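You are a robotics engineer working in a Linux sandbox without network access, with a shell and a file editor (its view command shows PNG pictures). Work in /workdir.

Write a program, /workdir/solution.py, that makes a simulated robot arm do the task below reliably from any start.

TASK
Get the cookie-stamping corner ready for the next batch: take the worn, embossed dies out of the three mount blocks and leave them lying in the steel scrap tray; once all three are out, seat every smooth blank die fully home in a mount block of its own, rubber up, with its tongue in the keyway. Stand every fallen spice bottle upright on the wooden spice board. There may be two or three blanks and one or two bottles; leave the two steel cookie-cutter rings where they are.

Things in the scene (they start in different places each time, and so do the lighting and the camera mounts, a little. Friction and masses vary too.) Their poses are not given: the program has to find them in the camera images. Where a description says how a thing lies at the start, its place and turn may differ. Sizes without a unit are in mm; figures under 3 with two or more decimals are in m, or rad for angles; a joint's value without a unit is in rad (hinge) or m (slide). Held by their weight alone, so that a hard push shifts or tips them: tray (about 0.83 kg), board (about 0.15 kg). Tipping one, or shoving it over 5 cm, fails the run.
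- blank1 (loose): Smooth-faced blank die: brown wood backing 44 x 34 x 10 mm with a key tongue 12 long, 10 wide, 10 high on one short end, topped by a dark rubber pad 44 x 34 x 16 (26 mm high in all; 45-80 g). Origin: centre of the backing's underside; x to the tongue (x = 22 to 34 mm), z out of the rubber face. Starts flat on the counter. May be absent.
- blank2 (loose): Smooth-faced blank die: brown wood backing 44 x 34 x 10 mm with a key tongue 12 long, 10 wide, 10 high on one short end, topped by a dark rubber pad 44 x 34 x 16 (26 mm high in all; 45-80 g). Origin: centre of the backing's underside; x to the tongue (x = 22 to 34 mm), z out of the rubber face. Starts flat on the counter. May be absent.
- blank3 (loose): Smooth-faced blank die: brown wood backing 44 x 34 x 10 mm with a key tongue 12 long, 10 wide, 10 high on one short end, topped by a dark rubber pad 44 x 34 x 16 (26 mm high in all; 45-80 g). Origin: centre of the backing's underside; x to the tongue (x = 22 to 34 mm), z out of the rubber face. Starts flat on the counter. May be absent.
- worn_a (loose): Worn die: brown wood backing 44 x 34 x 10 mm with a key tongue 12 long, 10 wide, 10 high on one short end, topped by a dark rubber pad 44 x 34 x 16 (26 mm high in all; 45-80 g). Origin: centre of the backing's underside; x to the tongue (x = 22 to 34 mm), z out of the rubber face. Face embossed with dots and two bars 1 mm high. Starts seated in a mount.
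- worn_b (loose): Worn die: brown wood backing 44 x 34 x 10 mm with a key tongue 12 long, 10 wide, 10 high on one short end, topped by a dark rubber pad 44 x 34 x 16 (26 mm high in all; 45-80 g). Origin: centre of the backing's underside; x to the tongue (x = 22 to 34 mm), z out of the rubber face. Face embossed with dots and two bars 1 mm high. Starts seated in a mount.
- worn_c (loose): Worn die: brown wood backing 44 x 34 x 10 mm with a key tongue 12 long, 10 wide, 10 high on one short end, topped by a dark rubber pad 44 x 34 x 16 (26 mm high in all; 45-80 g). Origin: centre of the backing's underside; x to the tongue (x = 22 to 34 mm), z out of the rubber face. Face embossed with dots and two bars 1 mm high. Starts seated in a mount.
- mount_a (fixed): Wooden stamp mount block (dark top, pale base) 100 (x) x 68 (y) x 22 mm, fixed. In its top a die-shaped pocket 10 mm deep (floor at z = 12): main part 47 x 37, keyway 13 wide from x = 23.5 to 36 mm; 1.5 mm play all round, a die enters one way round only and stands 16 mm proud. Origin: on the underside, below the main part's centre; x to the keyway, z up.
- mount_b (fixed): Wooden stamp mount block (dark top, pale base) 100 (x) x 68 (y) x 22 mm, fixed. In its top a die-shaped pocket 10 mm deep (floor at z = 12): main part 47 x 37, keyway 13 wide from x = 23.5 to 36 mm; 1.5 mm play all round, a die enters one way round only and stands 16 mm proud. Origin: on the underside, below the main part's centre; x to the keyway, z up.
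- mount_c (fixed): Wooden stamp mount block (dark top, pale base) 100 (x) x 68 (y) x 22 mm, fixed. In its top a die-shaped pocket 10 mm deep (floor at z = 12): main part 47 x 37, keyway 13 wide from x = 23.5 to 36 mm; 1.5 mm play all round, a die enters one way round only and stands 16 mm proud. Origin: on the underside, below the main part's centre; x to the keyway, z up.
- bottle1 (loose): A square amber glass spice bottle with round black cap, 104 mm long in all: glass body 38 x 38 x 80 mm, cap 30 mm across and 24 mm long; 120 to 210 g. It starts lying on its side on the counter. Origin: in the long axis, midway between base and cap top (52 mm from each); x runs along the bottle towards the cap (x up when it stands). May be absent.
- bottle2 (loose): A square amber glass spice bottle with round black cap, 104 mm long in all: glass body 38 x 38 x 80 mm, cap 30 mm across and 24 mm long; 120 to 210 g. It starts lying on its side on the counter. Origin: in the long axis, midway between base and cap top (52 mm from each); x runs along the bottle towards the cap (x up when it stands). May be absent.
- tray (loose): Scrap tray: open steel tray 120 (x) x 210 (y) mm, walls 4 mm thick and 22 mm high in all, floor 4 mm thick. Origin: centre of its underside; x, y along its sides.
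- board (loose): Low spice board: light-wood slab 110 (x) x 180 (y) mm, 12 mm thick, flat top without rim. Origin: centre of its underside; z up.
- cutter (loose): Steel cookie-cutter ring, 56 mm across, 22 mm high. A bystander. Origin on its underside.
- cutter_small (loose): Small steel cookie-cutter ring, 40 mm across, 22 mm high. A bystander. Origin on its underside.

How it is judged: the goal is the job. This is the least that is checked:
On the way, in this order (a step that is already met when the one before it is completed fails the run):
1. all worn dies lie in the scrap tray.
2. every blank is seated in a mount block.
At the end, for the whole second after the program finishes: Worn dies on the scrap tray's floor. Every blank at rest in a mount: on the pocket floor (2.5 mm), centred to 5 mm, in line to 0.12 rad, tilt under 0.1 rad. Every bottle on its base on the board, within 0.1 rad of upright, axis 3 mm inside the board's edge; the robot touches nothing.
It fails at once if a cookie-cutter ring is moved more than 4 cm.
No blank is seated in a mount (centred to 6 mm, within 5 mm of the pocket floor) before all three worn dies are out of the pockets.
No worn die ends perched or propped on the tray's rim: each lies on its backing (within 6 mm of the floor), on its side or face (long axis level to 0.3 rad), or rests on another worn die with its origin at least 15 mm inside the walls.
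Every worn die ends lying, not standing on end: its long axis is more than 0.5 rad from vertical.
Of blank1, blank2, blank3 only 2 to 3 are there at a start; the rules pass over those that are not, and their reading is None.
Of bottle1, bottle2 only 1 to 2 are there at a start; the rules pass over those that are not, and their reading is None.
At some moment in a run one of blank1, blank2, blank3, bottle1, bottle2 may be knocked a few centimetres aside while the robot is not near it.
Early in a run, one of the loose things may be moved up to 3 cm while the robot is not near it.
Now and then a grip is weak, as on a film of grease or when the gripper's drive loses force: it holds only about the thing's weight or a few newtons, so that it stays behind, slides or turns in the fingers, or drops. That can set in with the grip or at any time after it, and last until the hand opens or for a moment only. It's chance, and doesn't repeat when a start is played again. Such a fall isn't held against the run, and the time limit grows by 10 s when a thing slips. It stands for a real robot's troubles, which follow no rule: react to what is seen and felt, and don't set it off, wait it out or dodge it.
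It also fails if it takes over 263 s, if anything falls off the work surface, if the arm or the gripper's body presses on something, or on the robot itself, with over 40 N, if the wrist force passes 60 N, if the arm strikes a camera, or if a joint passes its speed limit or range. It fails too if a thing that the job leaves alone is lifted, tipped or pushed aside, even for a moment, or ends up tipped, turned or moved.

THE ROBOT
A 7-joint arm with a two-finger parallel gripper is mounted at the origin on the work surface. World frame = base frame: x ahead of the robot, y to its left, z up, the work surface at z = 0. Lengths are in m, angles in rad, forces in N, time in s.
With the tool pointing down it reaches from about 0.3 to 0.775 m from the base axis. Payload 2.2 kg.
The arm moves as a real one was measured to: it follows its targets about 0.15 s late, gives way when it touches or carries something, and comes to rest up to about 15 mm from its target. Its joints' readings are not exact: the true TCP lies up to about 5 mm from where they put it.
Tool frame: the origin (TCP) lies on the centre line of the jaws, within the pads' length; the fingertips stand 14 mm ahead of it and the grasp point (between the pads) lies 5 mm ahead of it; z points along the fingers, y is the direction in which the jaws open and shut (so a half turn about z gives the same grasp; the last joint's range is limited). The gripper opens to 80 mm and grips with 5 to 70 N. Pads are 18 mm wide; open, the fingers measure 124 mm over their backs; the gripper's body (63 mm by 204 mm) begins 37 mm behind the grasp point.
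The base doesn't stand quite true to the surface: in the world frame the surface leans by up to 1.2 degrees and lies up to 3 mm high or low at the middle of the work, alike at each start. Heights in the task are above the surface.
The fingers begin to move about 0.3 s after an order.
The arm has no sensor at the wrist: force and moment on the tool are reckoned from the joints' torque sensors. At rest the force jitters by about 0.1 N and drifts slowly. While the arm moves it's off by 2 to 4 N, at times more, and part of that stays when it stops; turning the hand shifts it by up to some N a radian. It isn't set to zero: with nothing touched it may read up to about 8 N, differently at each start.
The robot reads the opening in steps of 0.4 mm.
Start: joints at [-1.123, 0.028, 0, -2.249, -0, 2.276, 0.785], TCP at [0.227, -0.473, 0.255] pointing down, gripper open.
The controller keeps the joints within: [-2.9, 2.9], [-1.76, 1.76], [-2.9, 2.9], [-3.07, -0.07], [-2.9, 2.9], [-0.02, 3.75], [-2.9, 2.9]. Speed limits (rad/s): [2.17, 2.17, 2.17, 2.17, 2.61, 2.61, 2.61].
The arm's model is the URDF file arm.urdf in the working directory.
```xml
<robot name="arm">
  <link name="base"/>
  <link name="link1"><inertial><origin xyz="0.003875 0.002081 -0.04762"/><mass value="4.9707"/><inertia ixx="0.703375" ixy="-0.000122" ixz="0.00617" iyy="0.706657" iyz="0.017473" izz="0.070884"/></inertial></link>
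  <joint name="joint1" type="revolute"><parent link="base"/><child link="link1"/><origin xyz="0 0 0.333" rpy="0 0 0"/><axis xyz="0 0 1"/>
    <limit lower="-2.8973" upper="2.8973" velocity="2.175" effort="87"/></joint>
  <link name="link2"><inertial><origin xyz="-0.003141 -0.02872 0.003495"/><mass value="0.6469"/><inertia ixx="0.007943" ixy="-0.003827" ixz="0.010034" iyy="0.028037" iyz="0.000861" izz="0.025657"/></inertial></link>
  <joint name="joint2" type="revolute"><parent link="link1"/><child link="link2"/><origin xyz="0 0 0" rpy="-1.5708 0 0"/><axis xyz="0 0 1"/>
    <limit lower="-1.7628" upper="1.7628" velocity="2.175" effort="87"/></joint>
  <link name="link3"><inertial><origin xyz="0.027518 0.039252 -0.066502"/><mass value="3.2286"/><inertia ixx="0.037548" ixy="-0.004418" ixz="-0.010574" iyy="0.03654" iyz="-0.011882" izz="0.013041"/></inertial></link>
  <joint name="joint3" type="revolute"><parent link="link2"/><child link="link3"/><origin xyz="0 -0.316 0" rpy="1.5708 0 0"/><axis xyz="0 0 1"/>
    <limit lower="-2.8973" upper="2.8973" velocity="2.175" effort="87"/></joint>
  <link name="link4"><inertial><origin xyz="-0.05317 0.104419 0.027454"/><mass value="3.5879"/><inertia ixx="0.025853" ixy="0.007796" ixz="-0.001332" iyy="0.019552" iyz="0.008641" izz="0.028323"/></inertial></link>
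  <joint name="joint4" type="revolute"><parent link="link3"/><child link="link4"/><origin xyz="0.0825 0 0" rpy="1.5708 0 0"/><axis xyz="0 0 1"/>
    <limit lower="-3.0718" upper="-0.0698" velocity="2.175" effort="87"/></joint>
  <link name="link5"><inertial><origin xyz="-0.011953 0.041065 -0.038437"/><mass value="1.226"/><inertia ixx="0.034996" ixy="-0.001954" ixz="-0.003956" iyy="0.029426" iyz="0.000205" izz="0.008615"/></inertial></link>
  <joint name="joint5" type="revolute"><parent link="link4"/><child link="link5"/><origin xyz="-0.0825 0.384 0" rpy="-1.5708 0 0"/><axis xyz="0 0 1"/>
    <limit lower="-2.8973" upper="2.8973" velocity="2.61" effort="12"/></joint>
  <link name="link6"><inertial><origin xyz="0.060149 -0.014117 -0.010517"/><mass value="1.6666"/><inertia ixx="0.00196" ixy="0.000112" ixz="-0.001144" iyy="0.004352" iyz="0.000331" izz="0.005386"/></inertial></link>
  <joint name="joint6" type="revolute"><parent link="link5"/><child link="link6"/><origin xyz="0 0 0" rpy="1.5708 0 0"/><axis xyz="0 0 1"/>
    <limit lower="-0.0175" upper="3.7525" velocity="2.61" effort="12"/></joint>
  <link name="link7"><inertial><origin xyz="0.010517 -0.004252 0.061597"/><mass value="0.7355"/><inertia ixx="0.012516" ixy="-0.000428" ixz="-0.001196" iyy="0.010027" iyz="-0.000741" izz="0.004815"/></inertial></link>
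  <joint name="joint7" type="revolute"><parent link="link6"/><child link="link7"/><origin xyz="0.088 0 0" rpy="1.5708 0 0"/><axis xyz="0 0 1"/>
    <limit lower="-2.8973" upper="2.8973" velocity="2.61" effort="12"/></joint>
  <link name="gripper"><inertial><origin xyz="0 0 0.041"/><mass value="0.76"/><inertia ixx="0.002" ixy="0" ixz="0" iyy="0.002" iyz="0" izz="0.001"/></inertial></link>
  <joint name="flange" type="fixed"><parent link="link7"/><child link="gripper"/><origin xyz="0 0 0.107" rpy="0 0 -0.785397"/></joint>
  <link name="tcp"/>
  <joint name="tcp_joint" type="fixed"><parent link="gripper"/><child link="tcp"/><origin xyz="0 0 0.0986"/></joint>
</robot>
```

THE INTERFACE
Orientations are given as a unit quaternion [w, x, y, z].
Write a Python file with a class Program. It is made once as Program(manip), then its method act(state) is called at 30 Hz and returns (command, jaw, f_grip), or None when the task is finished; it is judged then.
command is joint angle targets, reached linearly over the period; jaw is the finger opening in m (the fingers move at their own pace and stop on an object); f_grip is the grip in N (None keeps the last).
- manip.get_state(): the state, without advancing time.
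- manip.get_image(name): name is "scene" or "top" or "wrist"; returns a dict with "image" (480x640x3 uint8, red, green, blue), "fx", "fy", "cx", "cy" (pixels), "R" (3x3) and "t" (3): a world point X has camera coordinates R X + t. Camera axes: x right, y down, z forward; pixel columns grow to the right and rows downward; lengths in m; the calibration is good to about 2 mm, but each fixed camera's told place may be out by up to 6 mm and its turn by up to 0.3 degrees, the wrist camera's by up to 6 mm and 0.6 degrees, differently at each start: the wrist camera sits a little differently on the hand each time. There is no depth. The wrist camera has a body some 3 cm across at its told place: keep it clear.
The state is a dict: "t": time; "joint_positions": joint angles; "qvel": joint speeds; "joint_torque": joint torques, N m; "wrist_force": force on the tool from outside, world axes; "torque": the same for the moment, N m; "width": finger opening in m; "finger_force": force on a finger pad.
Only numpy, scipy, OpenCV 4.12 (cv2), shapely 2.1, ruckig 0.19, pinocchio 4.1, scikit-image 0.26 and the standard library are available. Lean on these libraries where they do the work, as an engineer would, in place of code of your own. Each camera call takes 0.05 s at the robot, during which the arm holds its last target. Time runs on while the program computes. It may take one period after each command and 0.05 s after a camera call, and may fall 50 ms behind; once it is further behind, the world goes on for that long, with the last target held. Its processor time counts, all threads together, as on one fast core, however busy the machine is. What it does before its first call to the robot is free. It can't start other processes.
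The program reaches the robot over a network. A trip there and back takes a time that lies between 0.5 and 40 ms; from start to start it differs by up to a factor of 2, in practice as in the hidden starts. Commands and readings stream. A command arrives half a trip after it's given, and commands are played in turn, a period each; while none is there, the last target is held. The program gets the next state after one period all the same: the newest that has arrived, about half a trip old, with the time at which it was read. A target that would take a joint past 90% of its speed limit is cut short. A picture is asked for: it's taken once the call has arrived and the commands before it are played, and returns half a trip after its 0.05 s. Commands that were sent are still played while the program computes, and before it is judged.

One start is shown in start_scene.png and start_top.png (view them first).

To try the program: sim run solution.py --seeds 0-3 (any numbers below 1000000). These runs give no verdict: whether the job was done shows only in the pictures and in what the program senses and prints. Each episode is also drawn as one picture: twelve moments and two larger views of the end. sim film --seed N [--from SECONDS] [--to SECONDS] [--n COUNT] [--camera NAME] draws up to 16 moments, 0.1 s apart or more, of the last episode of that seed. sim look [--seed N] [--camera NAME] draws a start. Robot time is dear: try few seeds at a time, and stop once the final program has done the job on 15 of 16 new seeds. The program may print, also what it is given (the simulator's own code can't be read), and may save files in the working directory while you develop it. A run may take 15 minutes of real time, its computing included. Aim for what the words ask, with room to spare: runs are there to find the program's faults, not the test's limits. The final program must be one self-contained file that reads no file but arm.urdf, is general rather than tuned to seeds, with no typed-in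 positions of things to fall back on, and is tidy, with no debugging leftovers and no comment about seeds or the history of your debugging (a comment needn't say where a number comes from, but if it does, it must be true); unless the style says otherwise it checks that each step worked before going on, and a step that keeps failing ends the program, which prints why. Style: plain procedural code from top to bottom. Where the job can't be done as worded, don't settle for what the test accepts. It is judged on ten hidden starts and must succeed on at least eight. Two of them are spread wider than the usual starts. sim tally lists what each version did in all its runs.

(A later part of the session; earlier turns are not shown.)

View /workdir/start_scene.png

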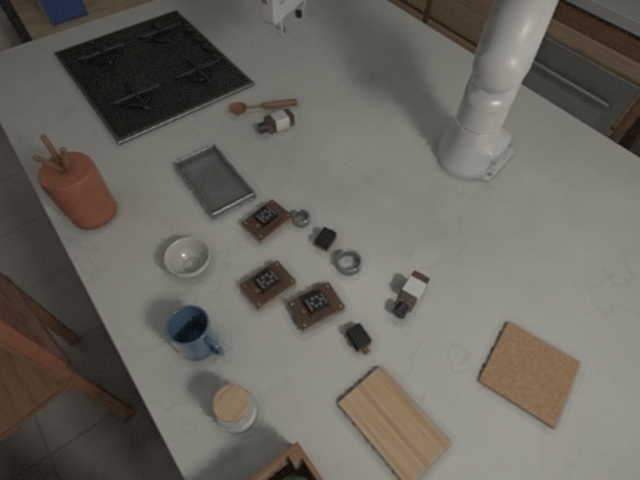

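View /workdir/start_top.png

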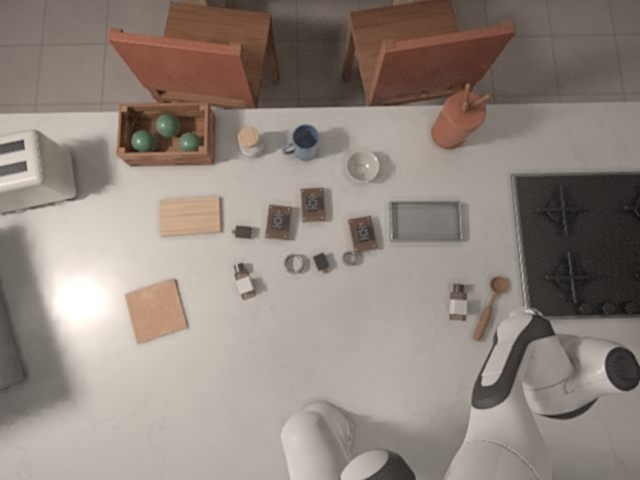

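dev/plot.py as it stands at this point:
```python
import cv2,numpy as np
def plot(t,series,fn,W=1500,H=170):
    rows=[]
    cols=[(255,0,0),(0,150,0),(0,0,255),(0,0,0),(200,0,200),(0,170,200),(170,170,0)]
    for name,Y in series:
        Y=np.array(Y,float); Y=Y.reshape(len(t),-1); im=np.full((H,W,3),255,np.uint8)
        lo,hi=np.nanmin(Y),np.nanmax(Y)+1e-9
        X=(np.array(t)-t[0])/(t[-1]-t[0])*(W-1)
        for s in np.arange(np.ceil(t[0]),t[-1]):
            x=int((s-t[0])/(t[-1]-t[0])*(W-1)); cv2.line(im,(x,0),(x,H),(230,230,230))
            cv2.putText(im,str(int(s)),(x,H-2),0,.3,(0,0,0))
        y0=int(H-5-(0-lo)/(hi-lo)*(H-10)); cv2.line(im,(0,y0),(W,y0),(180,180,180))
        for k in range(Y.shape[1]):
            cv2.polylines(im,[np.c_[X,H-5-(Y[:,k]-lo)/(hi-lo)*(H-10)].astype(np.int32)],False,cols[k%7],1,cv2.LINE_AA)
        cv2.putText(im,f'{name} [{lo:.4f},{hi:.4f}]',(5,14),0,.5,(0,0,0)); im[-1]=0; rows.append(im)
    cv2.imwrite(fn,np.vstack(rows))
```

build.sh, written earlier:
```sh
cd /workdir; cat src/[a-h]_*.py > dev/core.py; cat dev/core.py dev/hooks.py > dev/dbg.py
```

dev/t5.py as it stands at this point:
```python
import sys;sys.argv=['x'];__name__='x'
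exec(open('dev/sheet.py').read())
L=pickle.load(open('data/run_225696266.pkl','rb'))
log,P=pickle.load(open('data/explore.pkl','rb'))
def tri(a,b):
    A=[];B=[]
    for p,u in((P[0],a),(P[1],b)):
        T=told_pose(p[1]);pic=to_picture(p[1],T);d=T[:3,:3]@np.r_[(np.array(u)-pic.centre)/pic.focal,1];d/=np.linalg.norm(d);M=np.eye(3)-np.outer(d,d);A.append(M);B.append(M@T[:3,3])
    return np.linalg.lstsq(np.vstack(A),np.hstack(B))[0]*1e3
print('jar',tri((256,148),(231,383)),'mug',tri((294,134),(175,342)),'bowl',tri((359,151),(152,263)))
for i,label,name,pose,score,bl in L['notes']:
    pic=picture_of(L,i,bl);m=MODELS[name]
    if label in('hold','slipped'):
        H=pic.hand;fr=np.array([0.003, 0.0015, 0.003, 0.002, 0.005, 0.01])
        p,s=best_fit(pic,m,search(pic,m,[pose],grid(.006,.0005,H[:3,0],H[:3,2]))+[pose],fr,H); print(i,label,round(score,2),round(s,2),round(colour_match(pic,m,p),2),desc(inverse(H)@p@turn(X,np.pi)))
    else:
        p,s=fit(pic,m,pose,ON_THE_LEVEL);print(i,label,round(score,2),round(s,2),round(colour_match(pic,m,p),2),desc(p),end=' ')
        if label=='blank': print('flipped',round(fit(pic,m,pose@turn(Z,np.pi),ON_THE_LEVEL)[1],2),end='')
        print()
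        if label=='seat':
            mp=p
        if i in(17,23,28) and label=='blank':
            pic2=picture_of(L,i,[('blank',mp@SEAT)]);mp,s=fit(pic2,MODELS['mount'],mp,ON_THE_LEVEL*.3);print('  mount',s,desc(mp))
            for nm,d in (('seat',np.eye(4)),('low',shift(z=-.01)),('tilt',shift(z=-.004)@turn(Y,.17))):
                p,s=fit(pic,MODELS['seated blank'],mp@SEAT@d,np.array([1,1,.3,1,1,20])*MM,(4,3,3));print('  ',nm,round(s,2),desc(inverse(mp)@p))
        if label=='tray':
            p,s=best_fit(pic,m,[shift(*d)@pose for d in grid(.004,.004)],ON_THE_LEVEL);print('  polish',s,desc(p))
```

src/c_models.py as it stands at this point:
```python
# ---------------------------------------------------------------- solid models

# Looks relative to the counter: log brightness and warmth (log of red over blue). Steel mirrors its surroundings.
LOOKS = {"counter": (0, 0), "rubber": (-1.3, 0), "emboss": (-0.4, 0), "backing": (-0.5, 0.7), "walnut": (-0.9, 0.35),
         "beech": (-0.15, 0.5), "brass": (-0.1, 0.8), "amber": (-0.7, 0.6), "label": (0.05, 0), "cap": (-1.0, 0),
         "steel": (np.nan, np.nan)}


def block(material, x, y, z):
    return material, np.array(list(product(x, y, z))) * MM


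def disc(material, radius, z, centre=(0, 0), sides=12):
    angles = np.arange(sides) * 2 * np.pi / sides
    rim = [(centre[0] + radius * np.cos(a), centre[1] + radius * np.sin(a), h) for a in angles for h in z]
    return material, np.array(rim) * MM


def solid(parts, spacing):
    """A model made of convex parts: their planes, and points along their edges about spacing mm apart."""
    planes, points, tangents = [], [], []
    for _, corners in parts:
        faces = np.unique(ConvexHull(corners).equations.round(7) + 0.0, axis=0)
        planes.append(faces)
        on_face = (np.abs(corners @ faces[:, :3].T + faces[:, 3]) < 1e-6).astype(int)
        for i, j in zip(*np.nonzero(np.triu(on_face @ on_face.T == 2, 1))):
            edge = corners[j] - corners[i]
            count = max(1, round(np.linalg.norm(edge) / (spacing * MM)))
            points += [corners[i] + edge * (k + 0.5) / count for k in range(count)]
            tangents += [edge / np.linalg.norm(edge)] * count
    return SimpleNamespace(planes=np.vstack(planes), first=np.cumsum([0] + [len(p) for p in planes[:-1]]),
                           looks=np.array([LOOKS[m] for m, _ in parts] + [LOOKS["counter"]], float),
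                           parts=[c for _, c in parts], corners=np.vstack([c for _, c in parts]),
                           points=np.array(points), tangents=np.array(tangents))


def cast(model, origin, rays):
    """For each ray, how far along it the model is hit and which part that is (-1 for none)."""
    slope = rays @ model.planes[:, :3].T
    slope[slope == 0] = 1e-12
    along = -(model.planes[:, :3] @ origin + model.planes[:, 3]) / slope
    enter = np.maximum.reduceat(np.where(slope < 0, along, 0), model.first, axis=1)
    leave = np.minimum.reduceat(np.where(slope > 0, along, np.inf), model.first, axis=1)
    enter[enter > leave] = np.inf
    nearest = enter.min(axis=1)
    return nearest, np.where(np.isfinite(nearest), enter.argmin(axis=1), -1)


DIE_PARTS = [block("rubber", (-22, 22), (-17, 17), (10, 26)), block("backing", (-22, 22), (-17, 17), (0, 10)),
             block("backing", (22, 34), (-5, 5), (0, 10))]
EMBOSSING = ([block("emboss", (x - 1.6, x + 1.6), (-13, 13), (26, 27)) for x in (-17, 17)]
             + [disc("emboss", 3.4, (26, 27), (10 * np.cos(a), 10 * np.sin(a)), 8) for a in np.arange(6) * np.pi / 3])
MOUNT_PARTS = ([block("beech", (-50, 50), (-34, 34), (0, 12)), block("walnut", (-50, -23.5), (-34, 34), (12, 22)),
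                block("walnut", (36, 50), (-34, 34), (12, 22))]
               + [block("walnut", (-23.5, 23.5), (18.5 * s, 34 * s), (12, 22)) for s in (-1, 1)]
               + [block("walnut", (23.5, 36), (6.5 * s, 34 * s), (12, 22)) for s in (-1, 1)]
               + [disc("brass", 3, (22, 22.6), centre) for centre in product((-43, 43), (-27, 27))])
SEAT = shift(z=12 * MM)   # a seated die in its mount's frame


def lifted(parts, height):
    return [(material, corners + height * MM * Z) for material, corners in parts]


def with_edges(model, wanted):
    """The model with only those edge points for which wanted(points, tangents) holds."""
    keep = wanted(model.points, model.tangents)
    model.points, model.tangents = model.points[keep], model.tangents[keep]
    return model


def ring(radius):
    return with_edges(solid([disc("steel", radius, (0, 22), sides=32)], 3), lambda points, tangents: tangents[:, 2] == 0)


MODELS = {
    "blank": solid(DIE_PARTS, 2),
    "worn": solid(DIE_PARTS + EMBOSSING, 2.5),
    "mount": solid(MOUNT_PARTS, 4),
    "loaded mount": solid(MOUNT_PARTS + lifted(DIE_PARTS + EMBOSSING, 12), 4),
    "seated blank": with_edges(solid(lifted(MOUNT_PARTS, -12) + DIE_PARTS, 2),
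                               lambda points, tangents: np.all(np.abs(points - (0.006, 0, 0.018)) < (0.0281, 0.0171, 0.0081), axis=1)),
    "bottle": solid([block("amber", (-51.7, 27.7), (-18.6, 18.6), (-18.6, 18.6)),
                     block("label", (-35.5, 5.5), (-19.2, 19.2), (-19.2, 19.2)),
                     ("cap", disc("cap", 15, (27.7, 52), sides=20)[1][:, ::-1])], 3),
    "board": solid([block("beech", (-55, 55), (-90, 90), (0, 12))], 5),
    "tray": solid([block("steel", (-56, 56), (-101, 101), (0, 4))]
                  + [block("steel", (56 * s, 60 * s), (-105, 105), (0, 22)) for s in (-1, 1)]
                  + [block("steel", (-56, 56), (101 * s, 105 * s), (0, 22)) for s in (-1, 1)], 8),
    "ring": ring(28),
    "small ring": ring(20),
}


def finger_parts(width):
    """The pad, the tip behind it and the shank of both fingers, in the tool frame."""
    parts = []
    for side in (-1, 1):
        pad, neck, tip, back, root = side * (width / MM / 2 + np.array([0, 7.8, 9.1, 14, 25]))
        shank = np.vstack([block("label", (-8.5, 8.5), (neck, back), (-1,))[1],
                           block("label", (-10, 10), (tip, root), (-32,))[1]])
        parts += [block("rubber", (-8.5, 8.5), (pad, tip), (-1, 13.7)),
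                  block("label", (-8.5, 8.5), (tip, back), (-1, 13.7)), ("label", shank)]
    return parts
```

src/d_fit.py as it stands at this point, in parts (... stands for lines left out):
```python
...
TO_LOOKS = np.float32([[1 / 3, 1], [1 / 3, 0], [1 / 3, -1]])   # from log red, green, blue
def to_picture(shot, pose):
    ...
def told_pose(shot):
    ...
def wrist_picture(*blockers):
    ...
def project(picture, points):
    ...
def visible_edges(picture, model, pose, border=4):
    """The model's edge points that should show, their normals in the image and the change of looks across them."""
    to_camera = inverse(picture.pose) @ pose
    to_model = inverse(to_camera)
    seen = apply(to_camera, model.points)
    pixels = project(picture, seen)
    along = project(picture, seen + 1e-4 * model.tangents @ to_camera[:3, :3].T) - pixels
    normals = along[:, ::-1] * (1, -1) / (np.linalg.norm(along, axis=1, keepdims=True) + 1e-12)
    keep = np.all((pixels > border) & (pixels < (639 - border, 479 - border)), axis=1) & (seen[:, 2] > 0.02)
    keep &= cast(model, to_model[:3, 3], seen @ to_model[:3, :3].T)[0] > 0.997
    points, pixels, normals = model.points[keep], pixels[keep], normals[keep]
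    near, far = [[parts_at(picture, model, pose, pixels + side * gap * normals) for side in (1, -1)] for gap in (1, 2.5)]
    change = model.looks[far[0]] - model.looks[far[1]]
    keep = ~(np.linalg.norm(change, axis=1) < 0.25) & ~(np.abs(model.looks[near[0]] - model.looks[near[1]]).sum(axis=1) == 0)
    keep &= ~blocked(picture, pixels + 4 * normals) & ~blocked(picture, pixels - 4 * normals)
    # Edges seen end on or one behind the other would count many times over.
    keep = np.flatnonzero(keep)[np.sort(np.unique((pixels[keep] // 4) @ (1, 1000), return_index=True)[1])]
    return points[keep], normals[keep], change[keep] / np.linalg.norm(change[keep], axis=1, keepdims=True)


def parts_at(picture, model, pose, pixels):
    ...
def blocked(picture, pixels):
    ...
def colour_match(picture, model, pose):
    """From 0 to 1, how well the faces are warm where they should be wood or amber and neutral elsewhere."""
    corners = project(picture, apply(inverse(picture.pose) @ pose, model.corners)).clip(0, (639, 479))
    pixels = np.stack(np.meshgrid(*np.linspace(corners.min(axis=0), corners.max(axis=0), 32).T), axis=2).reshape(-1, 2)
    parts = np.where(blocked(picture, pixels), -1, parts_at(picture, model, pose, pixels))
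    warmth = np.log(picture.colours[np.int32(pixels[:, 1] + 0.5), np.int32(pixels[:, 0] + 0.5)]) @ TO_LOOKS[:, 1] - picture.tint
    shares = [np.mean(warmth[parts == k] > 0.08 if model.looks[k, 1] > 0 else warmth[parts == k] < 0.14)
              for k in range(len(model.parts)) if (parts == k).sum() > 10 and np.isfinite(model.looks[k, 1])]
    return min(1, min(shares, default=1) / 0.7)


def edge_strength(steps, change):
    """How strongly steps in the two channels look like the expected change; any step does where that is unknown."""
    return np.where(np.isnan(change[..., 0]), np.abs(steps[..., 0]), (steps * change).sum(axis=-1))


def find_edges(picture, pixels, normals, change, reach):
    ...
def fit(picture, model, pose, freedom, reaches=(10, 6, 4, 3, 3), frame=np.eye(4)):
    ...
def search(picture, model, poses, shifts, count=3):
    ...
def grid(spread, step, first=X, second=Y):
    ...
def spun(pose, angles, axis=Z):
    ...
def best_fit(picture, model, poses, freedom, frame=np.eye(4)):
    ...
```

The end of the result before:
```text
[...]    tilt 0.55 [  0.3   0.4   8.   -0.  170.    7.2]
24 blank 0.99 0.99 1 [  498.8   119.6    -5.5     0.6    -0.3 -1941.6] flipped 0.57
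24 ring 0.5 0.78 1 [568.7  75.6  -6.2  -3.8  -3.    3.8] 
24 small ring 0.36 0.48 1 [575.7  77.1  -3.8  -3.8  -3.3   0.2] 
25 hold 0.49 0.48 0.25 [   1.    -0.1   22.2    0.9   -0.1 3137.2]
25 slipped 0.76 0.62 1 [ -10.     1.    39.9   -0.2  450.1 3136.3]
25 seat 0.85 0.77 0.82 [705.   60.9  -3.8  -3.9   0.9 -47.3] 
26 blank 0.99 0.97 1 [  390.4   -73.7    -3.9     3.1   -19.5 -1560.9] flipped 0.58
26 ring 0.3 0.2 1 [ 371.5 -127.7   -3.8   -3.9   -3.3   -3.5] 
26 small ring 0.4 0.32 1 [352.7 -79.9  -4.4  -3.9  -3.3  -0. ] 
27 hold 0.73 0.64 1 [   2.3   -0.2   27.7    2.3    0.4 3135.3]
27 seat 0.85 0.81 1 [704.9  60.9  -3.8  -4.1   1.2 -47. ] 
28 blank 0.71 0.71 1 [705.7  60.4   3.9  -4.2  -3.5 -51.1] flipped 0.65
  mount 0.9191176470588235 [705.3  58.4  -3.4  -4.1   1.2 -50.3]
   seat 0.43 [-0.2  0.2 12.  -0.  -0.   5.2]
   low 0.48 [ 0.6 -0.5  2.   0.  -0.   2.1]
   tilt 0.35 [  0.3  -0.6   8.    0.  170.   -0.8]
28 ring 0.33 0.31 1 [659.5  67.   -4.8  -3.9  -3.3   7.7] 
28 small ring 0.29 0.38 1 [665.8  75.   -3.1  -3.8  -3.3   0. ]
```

```bash
cd /workdir; cat > dev/t6.py <<'EOF'
import sys;sys.argv=['x'];__name__='x'
exec(open('dev/sheet.py').read())
L=pickle.load(open('data/run_225696266.pkl','rb'));N={(n[0],n[1]):n for n in L['notes']}
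def show(i,pic,m,p,k=4):
    im=big(L['pics'][i][0],k);pts,n,c=visible_edges(pic,m,p);u=project(pic,apply(inverse(pic.pose)@p,pts));o,s=find_edges(pic,u,n,c,3)
    for a,b,oo,ss in zip(u,n,o,s):
        cv2.circle(im,tuple(np.int32((a+.5)*k)),2,(0,255,0) if abs(oo)<1.5 and ss>.06 else (0,255,255) if abs(oo)<1.5 else (0,0,255),-1)
    x,y=np.clip(u.mean(0)*k-(320,320),0,(640*k-640,480*k-640)).astype(int);return im[y:y+640,x:x+640]
out=[]
for i,j in((17,16),(23,22),(28,27)):
    mp=N[j,'seat'][3];mp,s=fit(picture_of(L,i,[('blank',mp@SEAT)]),MODELS['mount'],mp,ON_THE_LEVEL*.3);pic=picture_of(L,i)
    p,s=fit(pic,MODELS['seated blank'],mp@SEAT,np.array([1,1,.3,1,1,20])*MM,(4,3,3));out.append(show(i,pic,MODELS['seated blank'],p))
for i in(22,25,27):
    pic=picture_of(L,i);H=pic.hand;m=MODELS['blank'];pose=H@inverse(picture_of(L,27 if i==25 else i).hand)@N[27 if i==25 else i,'hold'][3]
    p,s=best_fit(pic,m,search(pic,m,[pose],grid(.005,.0005,H[:3,0],H[:3,2]))+[pose],np.array([0.003, 0.0015, 0.002, 0.002, 0.005, 0.01]),H);print(s,desc(inverse(H)@p));out.append(show(i,pic,m,p,3))
cv2.imwrite('m1.png',np.vstack([np.hstack(out[:3]),np.hstack(out[3:])]))
EOF
python dev/t6.py
```

View /workdir/m1.png

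```text
0.6709489787073899 [  -1.3   -0.3   27.2 3138.4   -0.5    9.8]
0.5064935064935064 [    1.4    -0.     31.3 -3139.4     0.8  3136.6]
0.6438356164383562 [    2.3    -0.2    27.7 -3139.3     0.4  3135.2]
```

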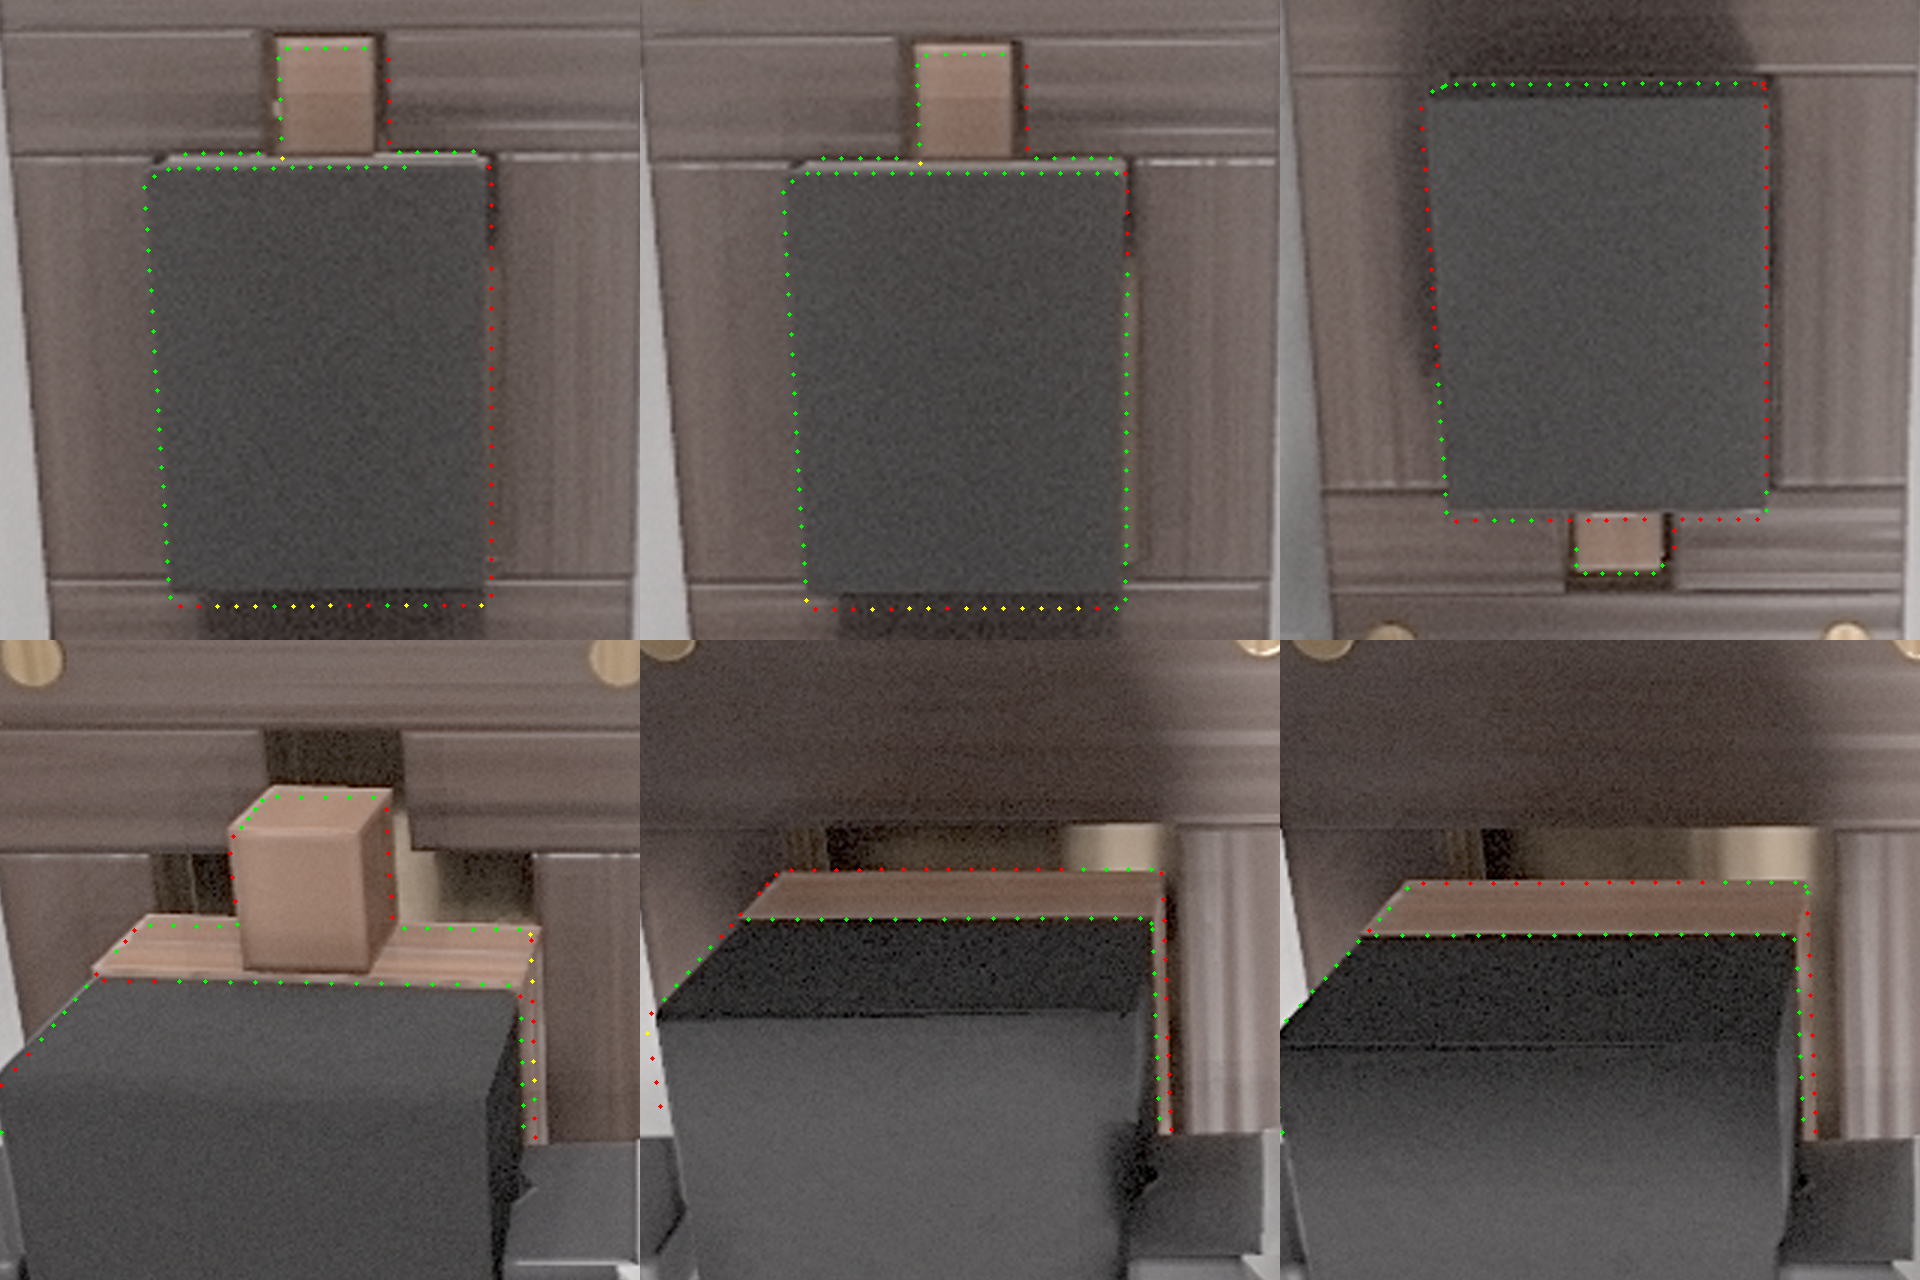

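```bash
cd /workdir; python - <<'EOF'
s=open('src/c_models.py').read()
s=s.replace('block("rubber", (-22, 22), (-17, 17), (10, 26))','block("rubber", (-21.5, 21.5), (-16.5, 16.5), (10, 26))')
s=s.replace('''    "seated blank": with_edges(solid(lifted(MOUNT_PARTS, -12) + DIE_PARTS, 2),
                               lambda points, tangents: np.all(np.abs(points - (0.006, 0, 0.018)) < (0.0281, 0.0171, 0.0081), axis=1)),
''','''    "seated blank": against_anything(solid([DIE_PARTS[0], block("backing", (22, 34), (-5, 5), (9.8, 10))], 2)),
''')
s=s.replace('''def ring(''','''def against_anything(model):
    """The model for use where what lies behind it may be darker or paler than it is."""
    return SimpleNamespace(**{**vars(model), "looks": np.vstack([model.looks[:-1], LOOKS["steel"]])})


def ring(''')
open('src/c_models.py','w').write(s)
s=open('src/d_fit.py').read()
s=s.replace("np.abs(steps[..., 0]), (steps","np.hypot(steps[..., 0], steps[..., 1]) - 0.015, (steps")
s=s.replace("& ~(np.abs(model.looks[near[0]] - model.looks[near[1]]).sum(axis=1) == 0)","& ~(np.abs(model.looks[near[0]] - model.looks[near[1]]).sum(axis=1) == 0)\n    keep &= (near[0] != near[1]) | model.shiny")
open('src/d_fit.py','w').write(s)
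s=open('src/c_models.py').read()
s=s.replace("parts=[c for _, c in parts], corners",'shiny=parts[0][0] == "steel",\n                           parts=[c for _, c in parts], corners')
open('src/c_models.py','w').write(s)
EOF
sh dev/build.sh; sed -i "s/m=MODELS\['blank'\];pose=H/m=against_anything(MODELS['blank']);pose=H/" dev/t6.py; sed -i "s/H=pic.hand;fr=/m=against_anything(m);H=pic.hand;fr=/" dev/t5.py; python dev/t5.py | grep -v ring; python dev/t6.py
```

View /workdir/m1.png

```text
jar [805.01 182.01  60.19] mug [841.66  67.75  75.22] bowl [ 799.34 -125.53   39.4 ]
2 blank 0.38 0.26 0.0 [ 574.2   75.3   -3.8    0.1    0.1 2070.2] flipped 0.22
3 mount 0.78 0.85 1 [566.8 -18.8  -3.3  -3.3   2.1 334.6] 
4 hold 0.86 0.84 1 [ 0.4 -0.2 27.5 -0.  -3.7 -2.5]
4 tray 0.5 0.43 1 [ 583.6 -341.3   -3.8    0.4    1.2   82.2] 
  polish 0.6475595543175474 [ 586.8 -336.8   -0.3    0.4    1.5  107.7]
5 hold 0.81 0.83 1 [ 0.3 -0.1 27.5 -0.4 -6.  -3. ]
6 worn 0.77 0.81 1 [ 581.6 -399.5    4.3   -0.     1.7   88.1] 
7 mount 0.8 0.81 1 [704.2  61.5  -3.   -3.3   1.  -45.3] 
8 hold 0.85 0.86 1 [  -0.4   -0.2   28.1   -0.9    0.5 3140.3]
8 tray 0.54 0.46 1 [ 588.3 -339.4   -0.9    0.3    1.4  129.5] 
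  polish 0.530882115890177 [ 585.2 -336.3   -2.6   -0.4    1.9  118.2]
9 hold 0.87 0.86 1 [  -0.5   -0.2   28.2   -0.7    0.5 3139.7]
10 worn 0.79 0.89 1 [  587.1  -284.2     2.8     0.3    -2.6 -3005.4] 
11 mount 0.83 0.83 1 [ 673.7 -118.5   -2.4   -4.     2.3   45.5] 
12 hold 0.82 0.77 1 [   -0.8     0.2    26.8     1.      0.9 -1572.5]
12 tray 0.66 0.62 1 [ 588.2 -342.     0.6   -2.8    1.8  107.1] 
  polish 0.6206597985366165 [ 588.2 -342.     0.6   -2.8    1.8  107.1]
13 hold 0.84 0.75 1 [   -1.3     0.     27.3     1.      1.1 -1573.3]
14 worn 0.95 0.61 0.0 [ 584.1 -344.1    3.8   -2.2    1.5   95.7] 
15 blank 0.8 0.77 0.77 [ 470.6 -202.     0.9    0.1    2.   963.7] flipped 0.49
16 hold 0.88 0.95 1 [ 3.4  0.1 25.9 -0.5  1.1  4.5]
16 seat 0.9 0.89 1 [566.6 -18.7  -3.7  -3.9   2.5 335. ] 
17 blank 0.75 0.58 1 [  567.6   -20.9    20.5    -0.2    -0.6 -2809. ] flipped 0.57
  mount 0.8863060006973725 [566.5 -19.3  -3.7  -3.9   2.5 333.8]
   seat 0.9 [ 1.   0.1 12.  -0.   0.  -4.5]
   low 0.5 [ 0.5 -0.   2.   0.  -0.   2.9]
   tilt 0.53 [ -0.8   0.2   8.   -0.  169.9   7.5]
18 hold 0.52 0.86 1 [   2.     0.4   32.    -0.4    0.9 3141.5]
18 slipped 0.69 0.78 1 [   -8.9     0.2    13.1     7.1  1138.6 -3135.1]
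18 seat 0.81 0.78 1 [704.9  60.9  -3.8  -3.7   0.8 -47.2] 
19 blank 0.55 0.31 0.0 [  393.9   -99.3    11.4    64.5 -1557.6 -1685.1] flipped 0.33
20 fallen blank 0.98 0.7 0.0 [ 393.6  -72.8    2.6   52.7   -4.2 1515.4] 
21 fallen blank 0.93 0.67 0.0 [ 393.3  -69.2   -1.2   72.6    1.1 1514.9] 
22 hold 0.71 0.84 1 [ 0.5  0.6 24.8 -3.3 -0.6 10.5]
22 seat 0.88 0.86 1 [566.6 -18.7  -3.7  -3.9   2.7 333.9] 
23 blank 0.73 0.61 1 [567.4 -18.9   9.9  -0.5  -0.  327.6] flipped 0.66
  mount 0.9161290322580645 [566.5 -19.3  -3.7  -3.9   2.7 334. ]
   seat 0.97 [ 1.   0.  12.   0.   0.  -5.8]
   low 0.49 [ 0.4 -0.1  2.   0.  -0.   5. ]
   tilt 0.42 [  0.3   0.    8.   -0.  170.    8.9]
24 blank 0.99 0.61 0.0 [  499.3   120.4    -0.7     0.5    -0.2 -1943.4] flipped 0.48
25 hold 0.49 0.69 1 [   1.9   -0.    31.3    0.9    0.2 3138.9]
25 slipped 0.76 0.47 1 [  -9.8    0.5   40.7   -0.2  450.3 3136.6]
25 seat 0.85 0.76 0.76 [705.   60.9  -3.8  -3.9   0.9 -47.3] 
26 blank 0.99 0.68 0.0 [  390.7   -73.      0.2     3.1   -19.5 -1561. ] flipped 0.6
27 hold 0.73 0.86 1 [   3.3    0.    26.4    2.3    2.2 3136.7]
27 seat 0.85 0.81 1 [704.9  60.9  -3.8  -4.1   1.2 -46.9] 
28 blank 0.71 0.66 1 [705.   60.9   7.4  -4.2  -3.5 -50.7] flipped 0.66
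  mount 0.9124087591240876 [705.3  58.4  -3.4  -4.1   1.2 -50.3]
   seat 0.69 [-0.5  0.1 12.   0.  -0.   6.1]
   low 0.45 [-0.6  1.2  2.  -0.   0.  -3.5]
   tilt 0.43 [ -1.1  -0.5   8.    0.  170.   -0.9]
0.7948717948717948 [   0.2    0.4   25.4 3138.3   -0.4   10.2]
0.6538461538461539 [    1.8    -0.     31.6 -3139.3     1.2  3137.7]
0.863013698630137 [    3.3    -0.     26.4 -3139.2     2.1  3136.4]
```

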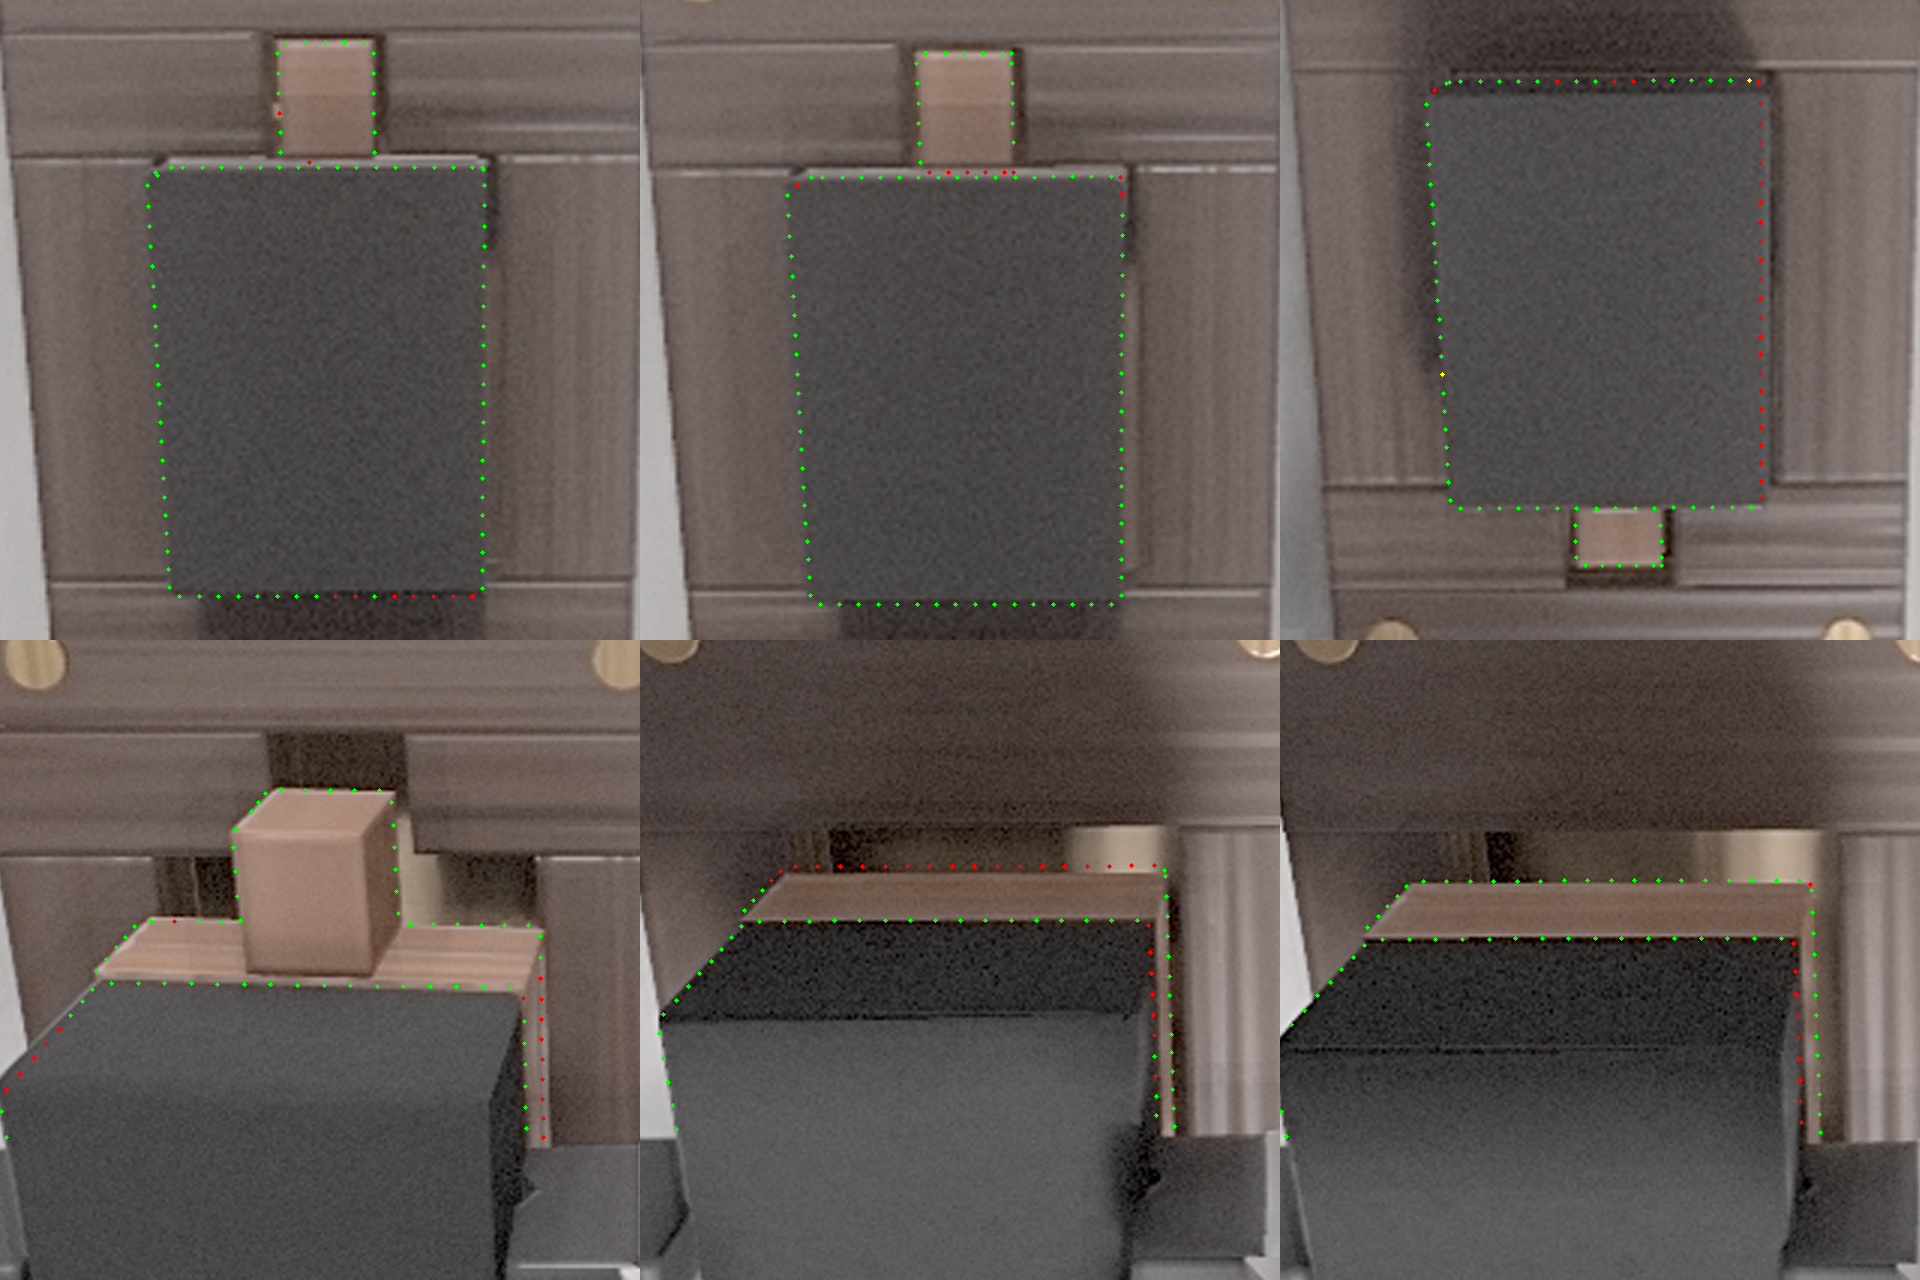

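```bash
cd /workdir; python - <<'EOF'
s=open('src/d_fit.py').read()
s=s.replace('''parts_at(picture, model, pose, pixels))
    warmth''','''parts_at(picture, model, pose, pixels))
    for step in ((2, 0), (-2, 0), (0, 2), (0, -2)):
        parts[parts_at(picture, model, pose, pixels + step) != parts] = -1
    warmth''').replace("axis=0), 32)","axis=0), 28)").replace(".sum() > 10 and",".sum() > 6 and")
open('src/d_fit.py','w').write(s)
EOF
sh dev/build.sh; cat > dev/t7.py <<'EOF'
import sys;sys.argv=['x'];__name__='x'
exec(open('dev/sheet.py').read());sys.path.insert(0,'dev');from plot import plot
L=pickle.load(open('data/run_225696266.pkl','rb'));N={(n[0],n[1]):n for n in L['notes']}
for e in (0,.15,.3,.5):
    R=block('rubber',(e-22,22-e),(e-17,17-e),(10,26));m=solid([R]+DIE_PARTS[1:],2);o=f'{e}: '
    for i in(16,18,22,27):
        pic=picture_of(L,i);H=pic.hand;pose=N[i,'hold'][3];a=against_anything(m)
        p,s=best_fit(pic,a,search(pic,a,[pose],grid(.005,.0005,H[:3,0],H[:3,2]))+[pose],np.array([0.003, 0.0015, 0.003, 0.002, 0.005, 0.01]),H);o+=f'{s:.2f} {desc(inverse(H)@p)[[0,2]]} '
    for i in(15,24,26):
        p,s=fit(picture_of(L,i),m,N[i,'blank'][3],ON_THE_LEVEL);o+=f'| {s:.2f} {p[2,3]*1e3:.1f} '
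    for i,j in((17,16),(23,22),(28,27)):
        mp=N[j,'seat'][3];mp,s=fit(picture_of(L,i,[('blank',mp@SEAT)]),MODELS['mount'],mp,ON_THE_LEVEL*.3)
        p,s=fit(picture_of(L,i),against_anything(solid([R, block("backing", (22, 34), (-5, 5), (9.8, 10))], 2)),mp@SEAT,np.array([1,1,3,1,1,20])*MM,(4,3,3));o+=f'/ {s:.2f} {(inverse(mp)@p)[2,3]*1e3:.1f} '
    print(o)
pic=picture_of(L,25);H=pic.hand;a=against_anything(MODELS['blank']);print(desc(inverse(H)@(r:=fit(pic,a,H@shift(.0018,0,.0315)@turn(Y,np.pi),np.array([0.003, 0.0015, 0.003, 0.002, 0.1, 0.01]),frame=H))[0]),r[1])
T=[k for k in L['ticks'] if k[0]['t']>88];t=np.array([k[0]['t'] for k in T])
e=np.array([pose_error(forward(T[max(i-3,0)][1]),forward(k[0]['joint_positions'])) for i,k in enumerate(T)])
plot(t,[('w',[k[0]['width'] for k in T]),('ff',[k[0]['finger_force'] for k in T]),('F',[k[0]['wrist_force'] for k in T]),('z',[forward(k[0]['joint_positions'])[2,3] for k in T]),('e',e[:,:3].clip(-.006,.006)),('er',e[:,3:].clip(-.03,.03))],'m1.png',W=1800)
EOF
python dev/t7.py
```

View /workdir/m1.png

```text
0: 0.68 [ 2.5 26.8] 0.84 [ 0.9 33.3] 0.68 [ 0.5 24.7] 0.93 [ 2.5 27.5] | 0.85 -4.9 | 0.99 -5.5 | 0.97 -3.9 / 0.85 8.5 / 0.79 9.6 / 0.78 12.1 
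0.15: 0.93 [ 3.1 25.9] 0.92 [ 1.1 33. ] 0.72 [ 0.6 24.4] 0.97 [ 2.8 27. ] | 0.85 -3.6 | 0.97 -4.3 | 0.97 -2.7 / 0.79 9.7 / 0.79 10.7 / 0.95 12.8 
0.3: 0.95 [ 3.4 25.6] 0.93 [ 1.5 32.6] 0.79 [ 0.4 24.9] 0.97 [ 3.1 26.5] | 0.85 -2.3 | 0.93 -2.9 | 0.97 -1.5 / 0.84 10.9 / 0.85 11.9 / 0.92 13.3 
0.5: 0.95 [ 3.4 25.9] 0.86 [ 2.  31.9] 0.84 [ 0.5 24.8] 0.86 [ 3.3 26.4] | 0.83 0.9 | 0.87 -0.7 | 0.97 0.2 / 0.88 12.5 / 0.84 13.7 / 0.69 11.2 
[   1.1    0.1   30.3 3141.4   61.6 3139.5] 0.9605263157894737
```

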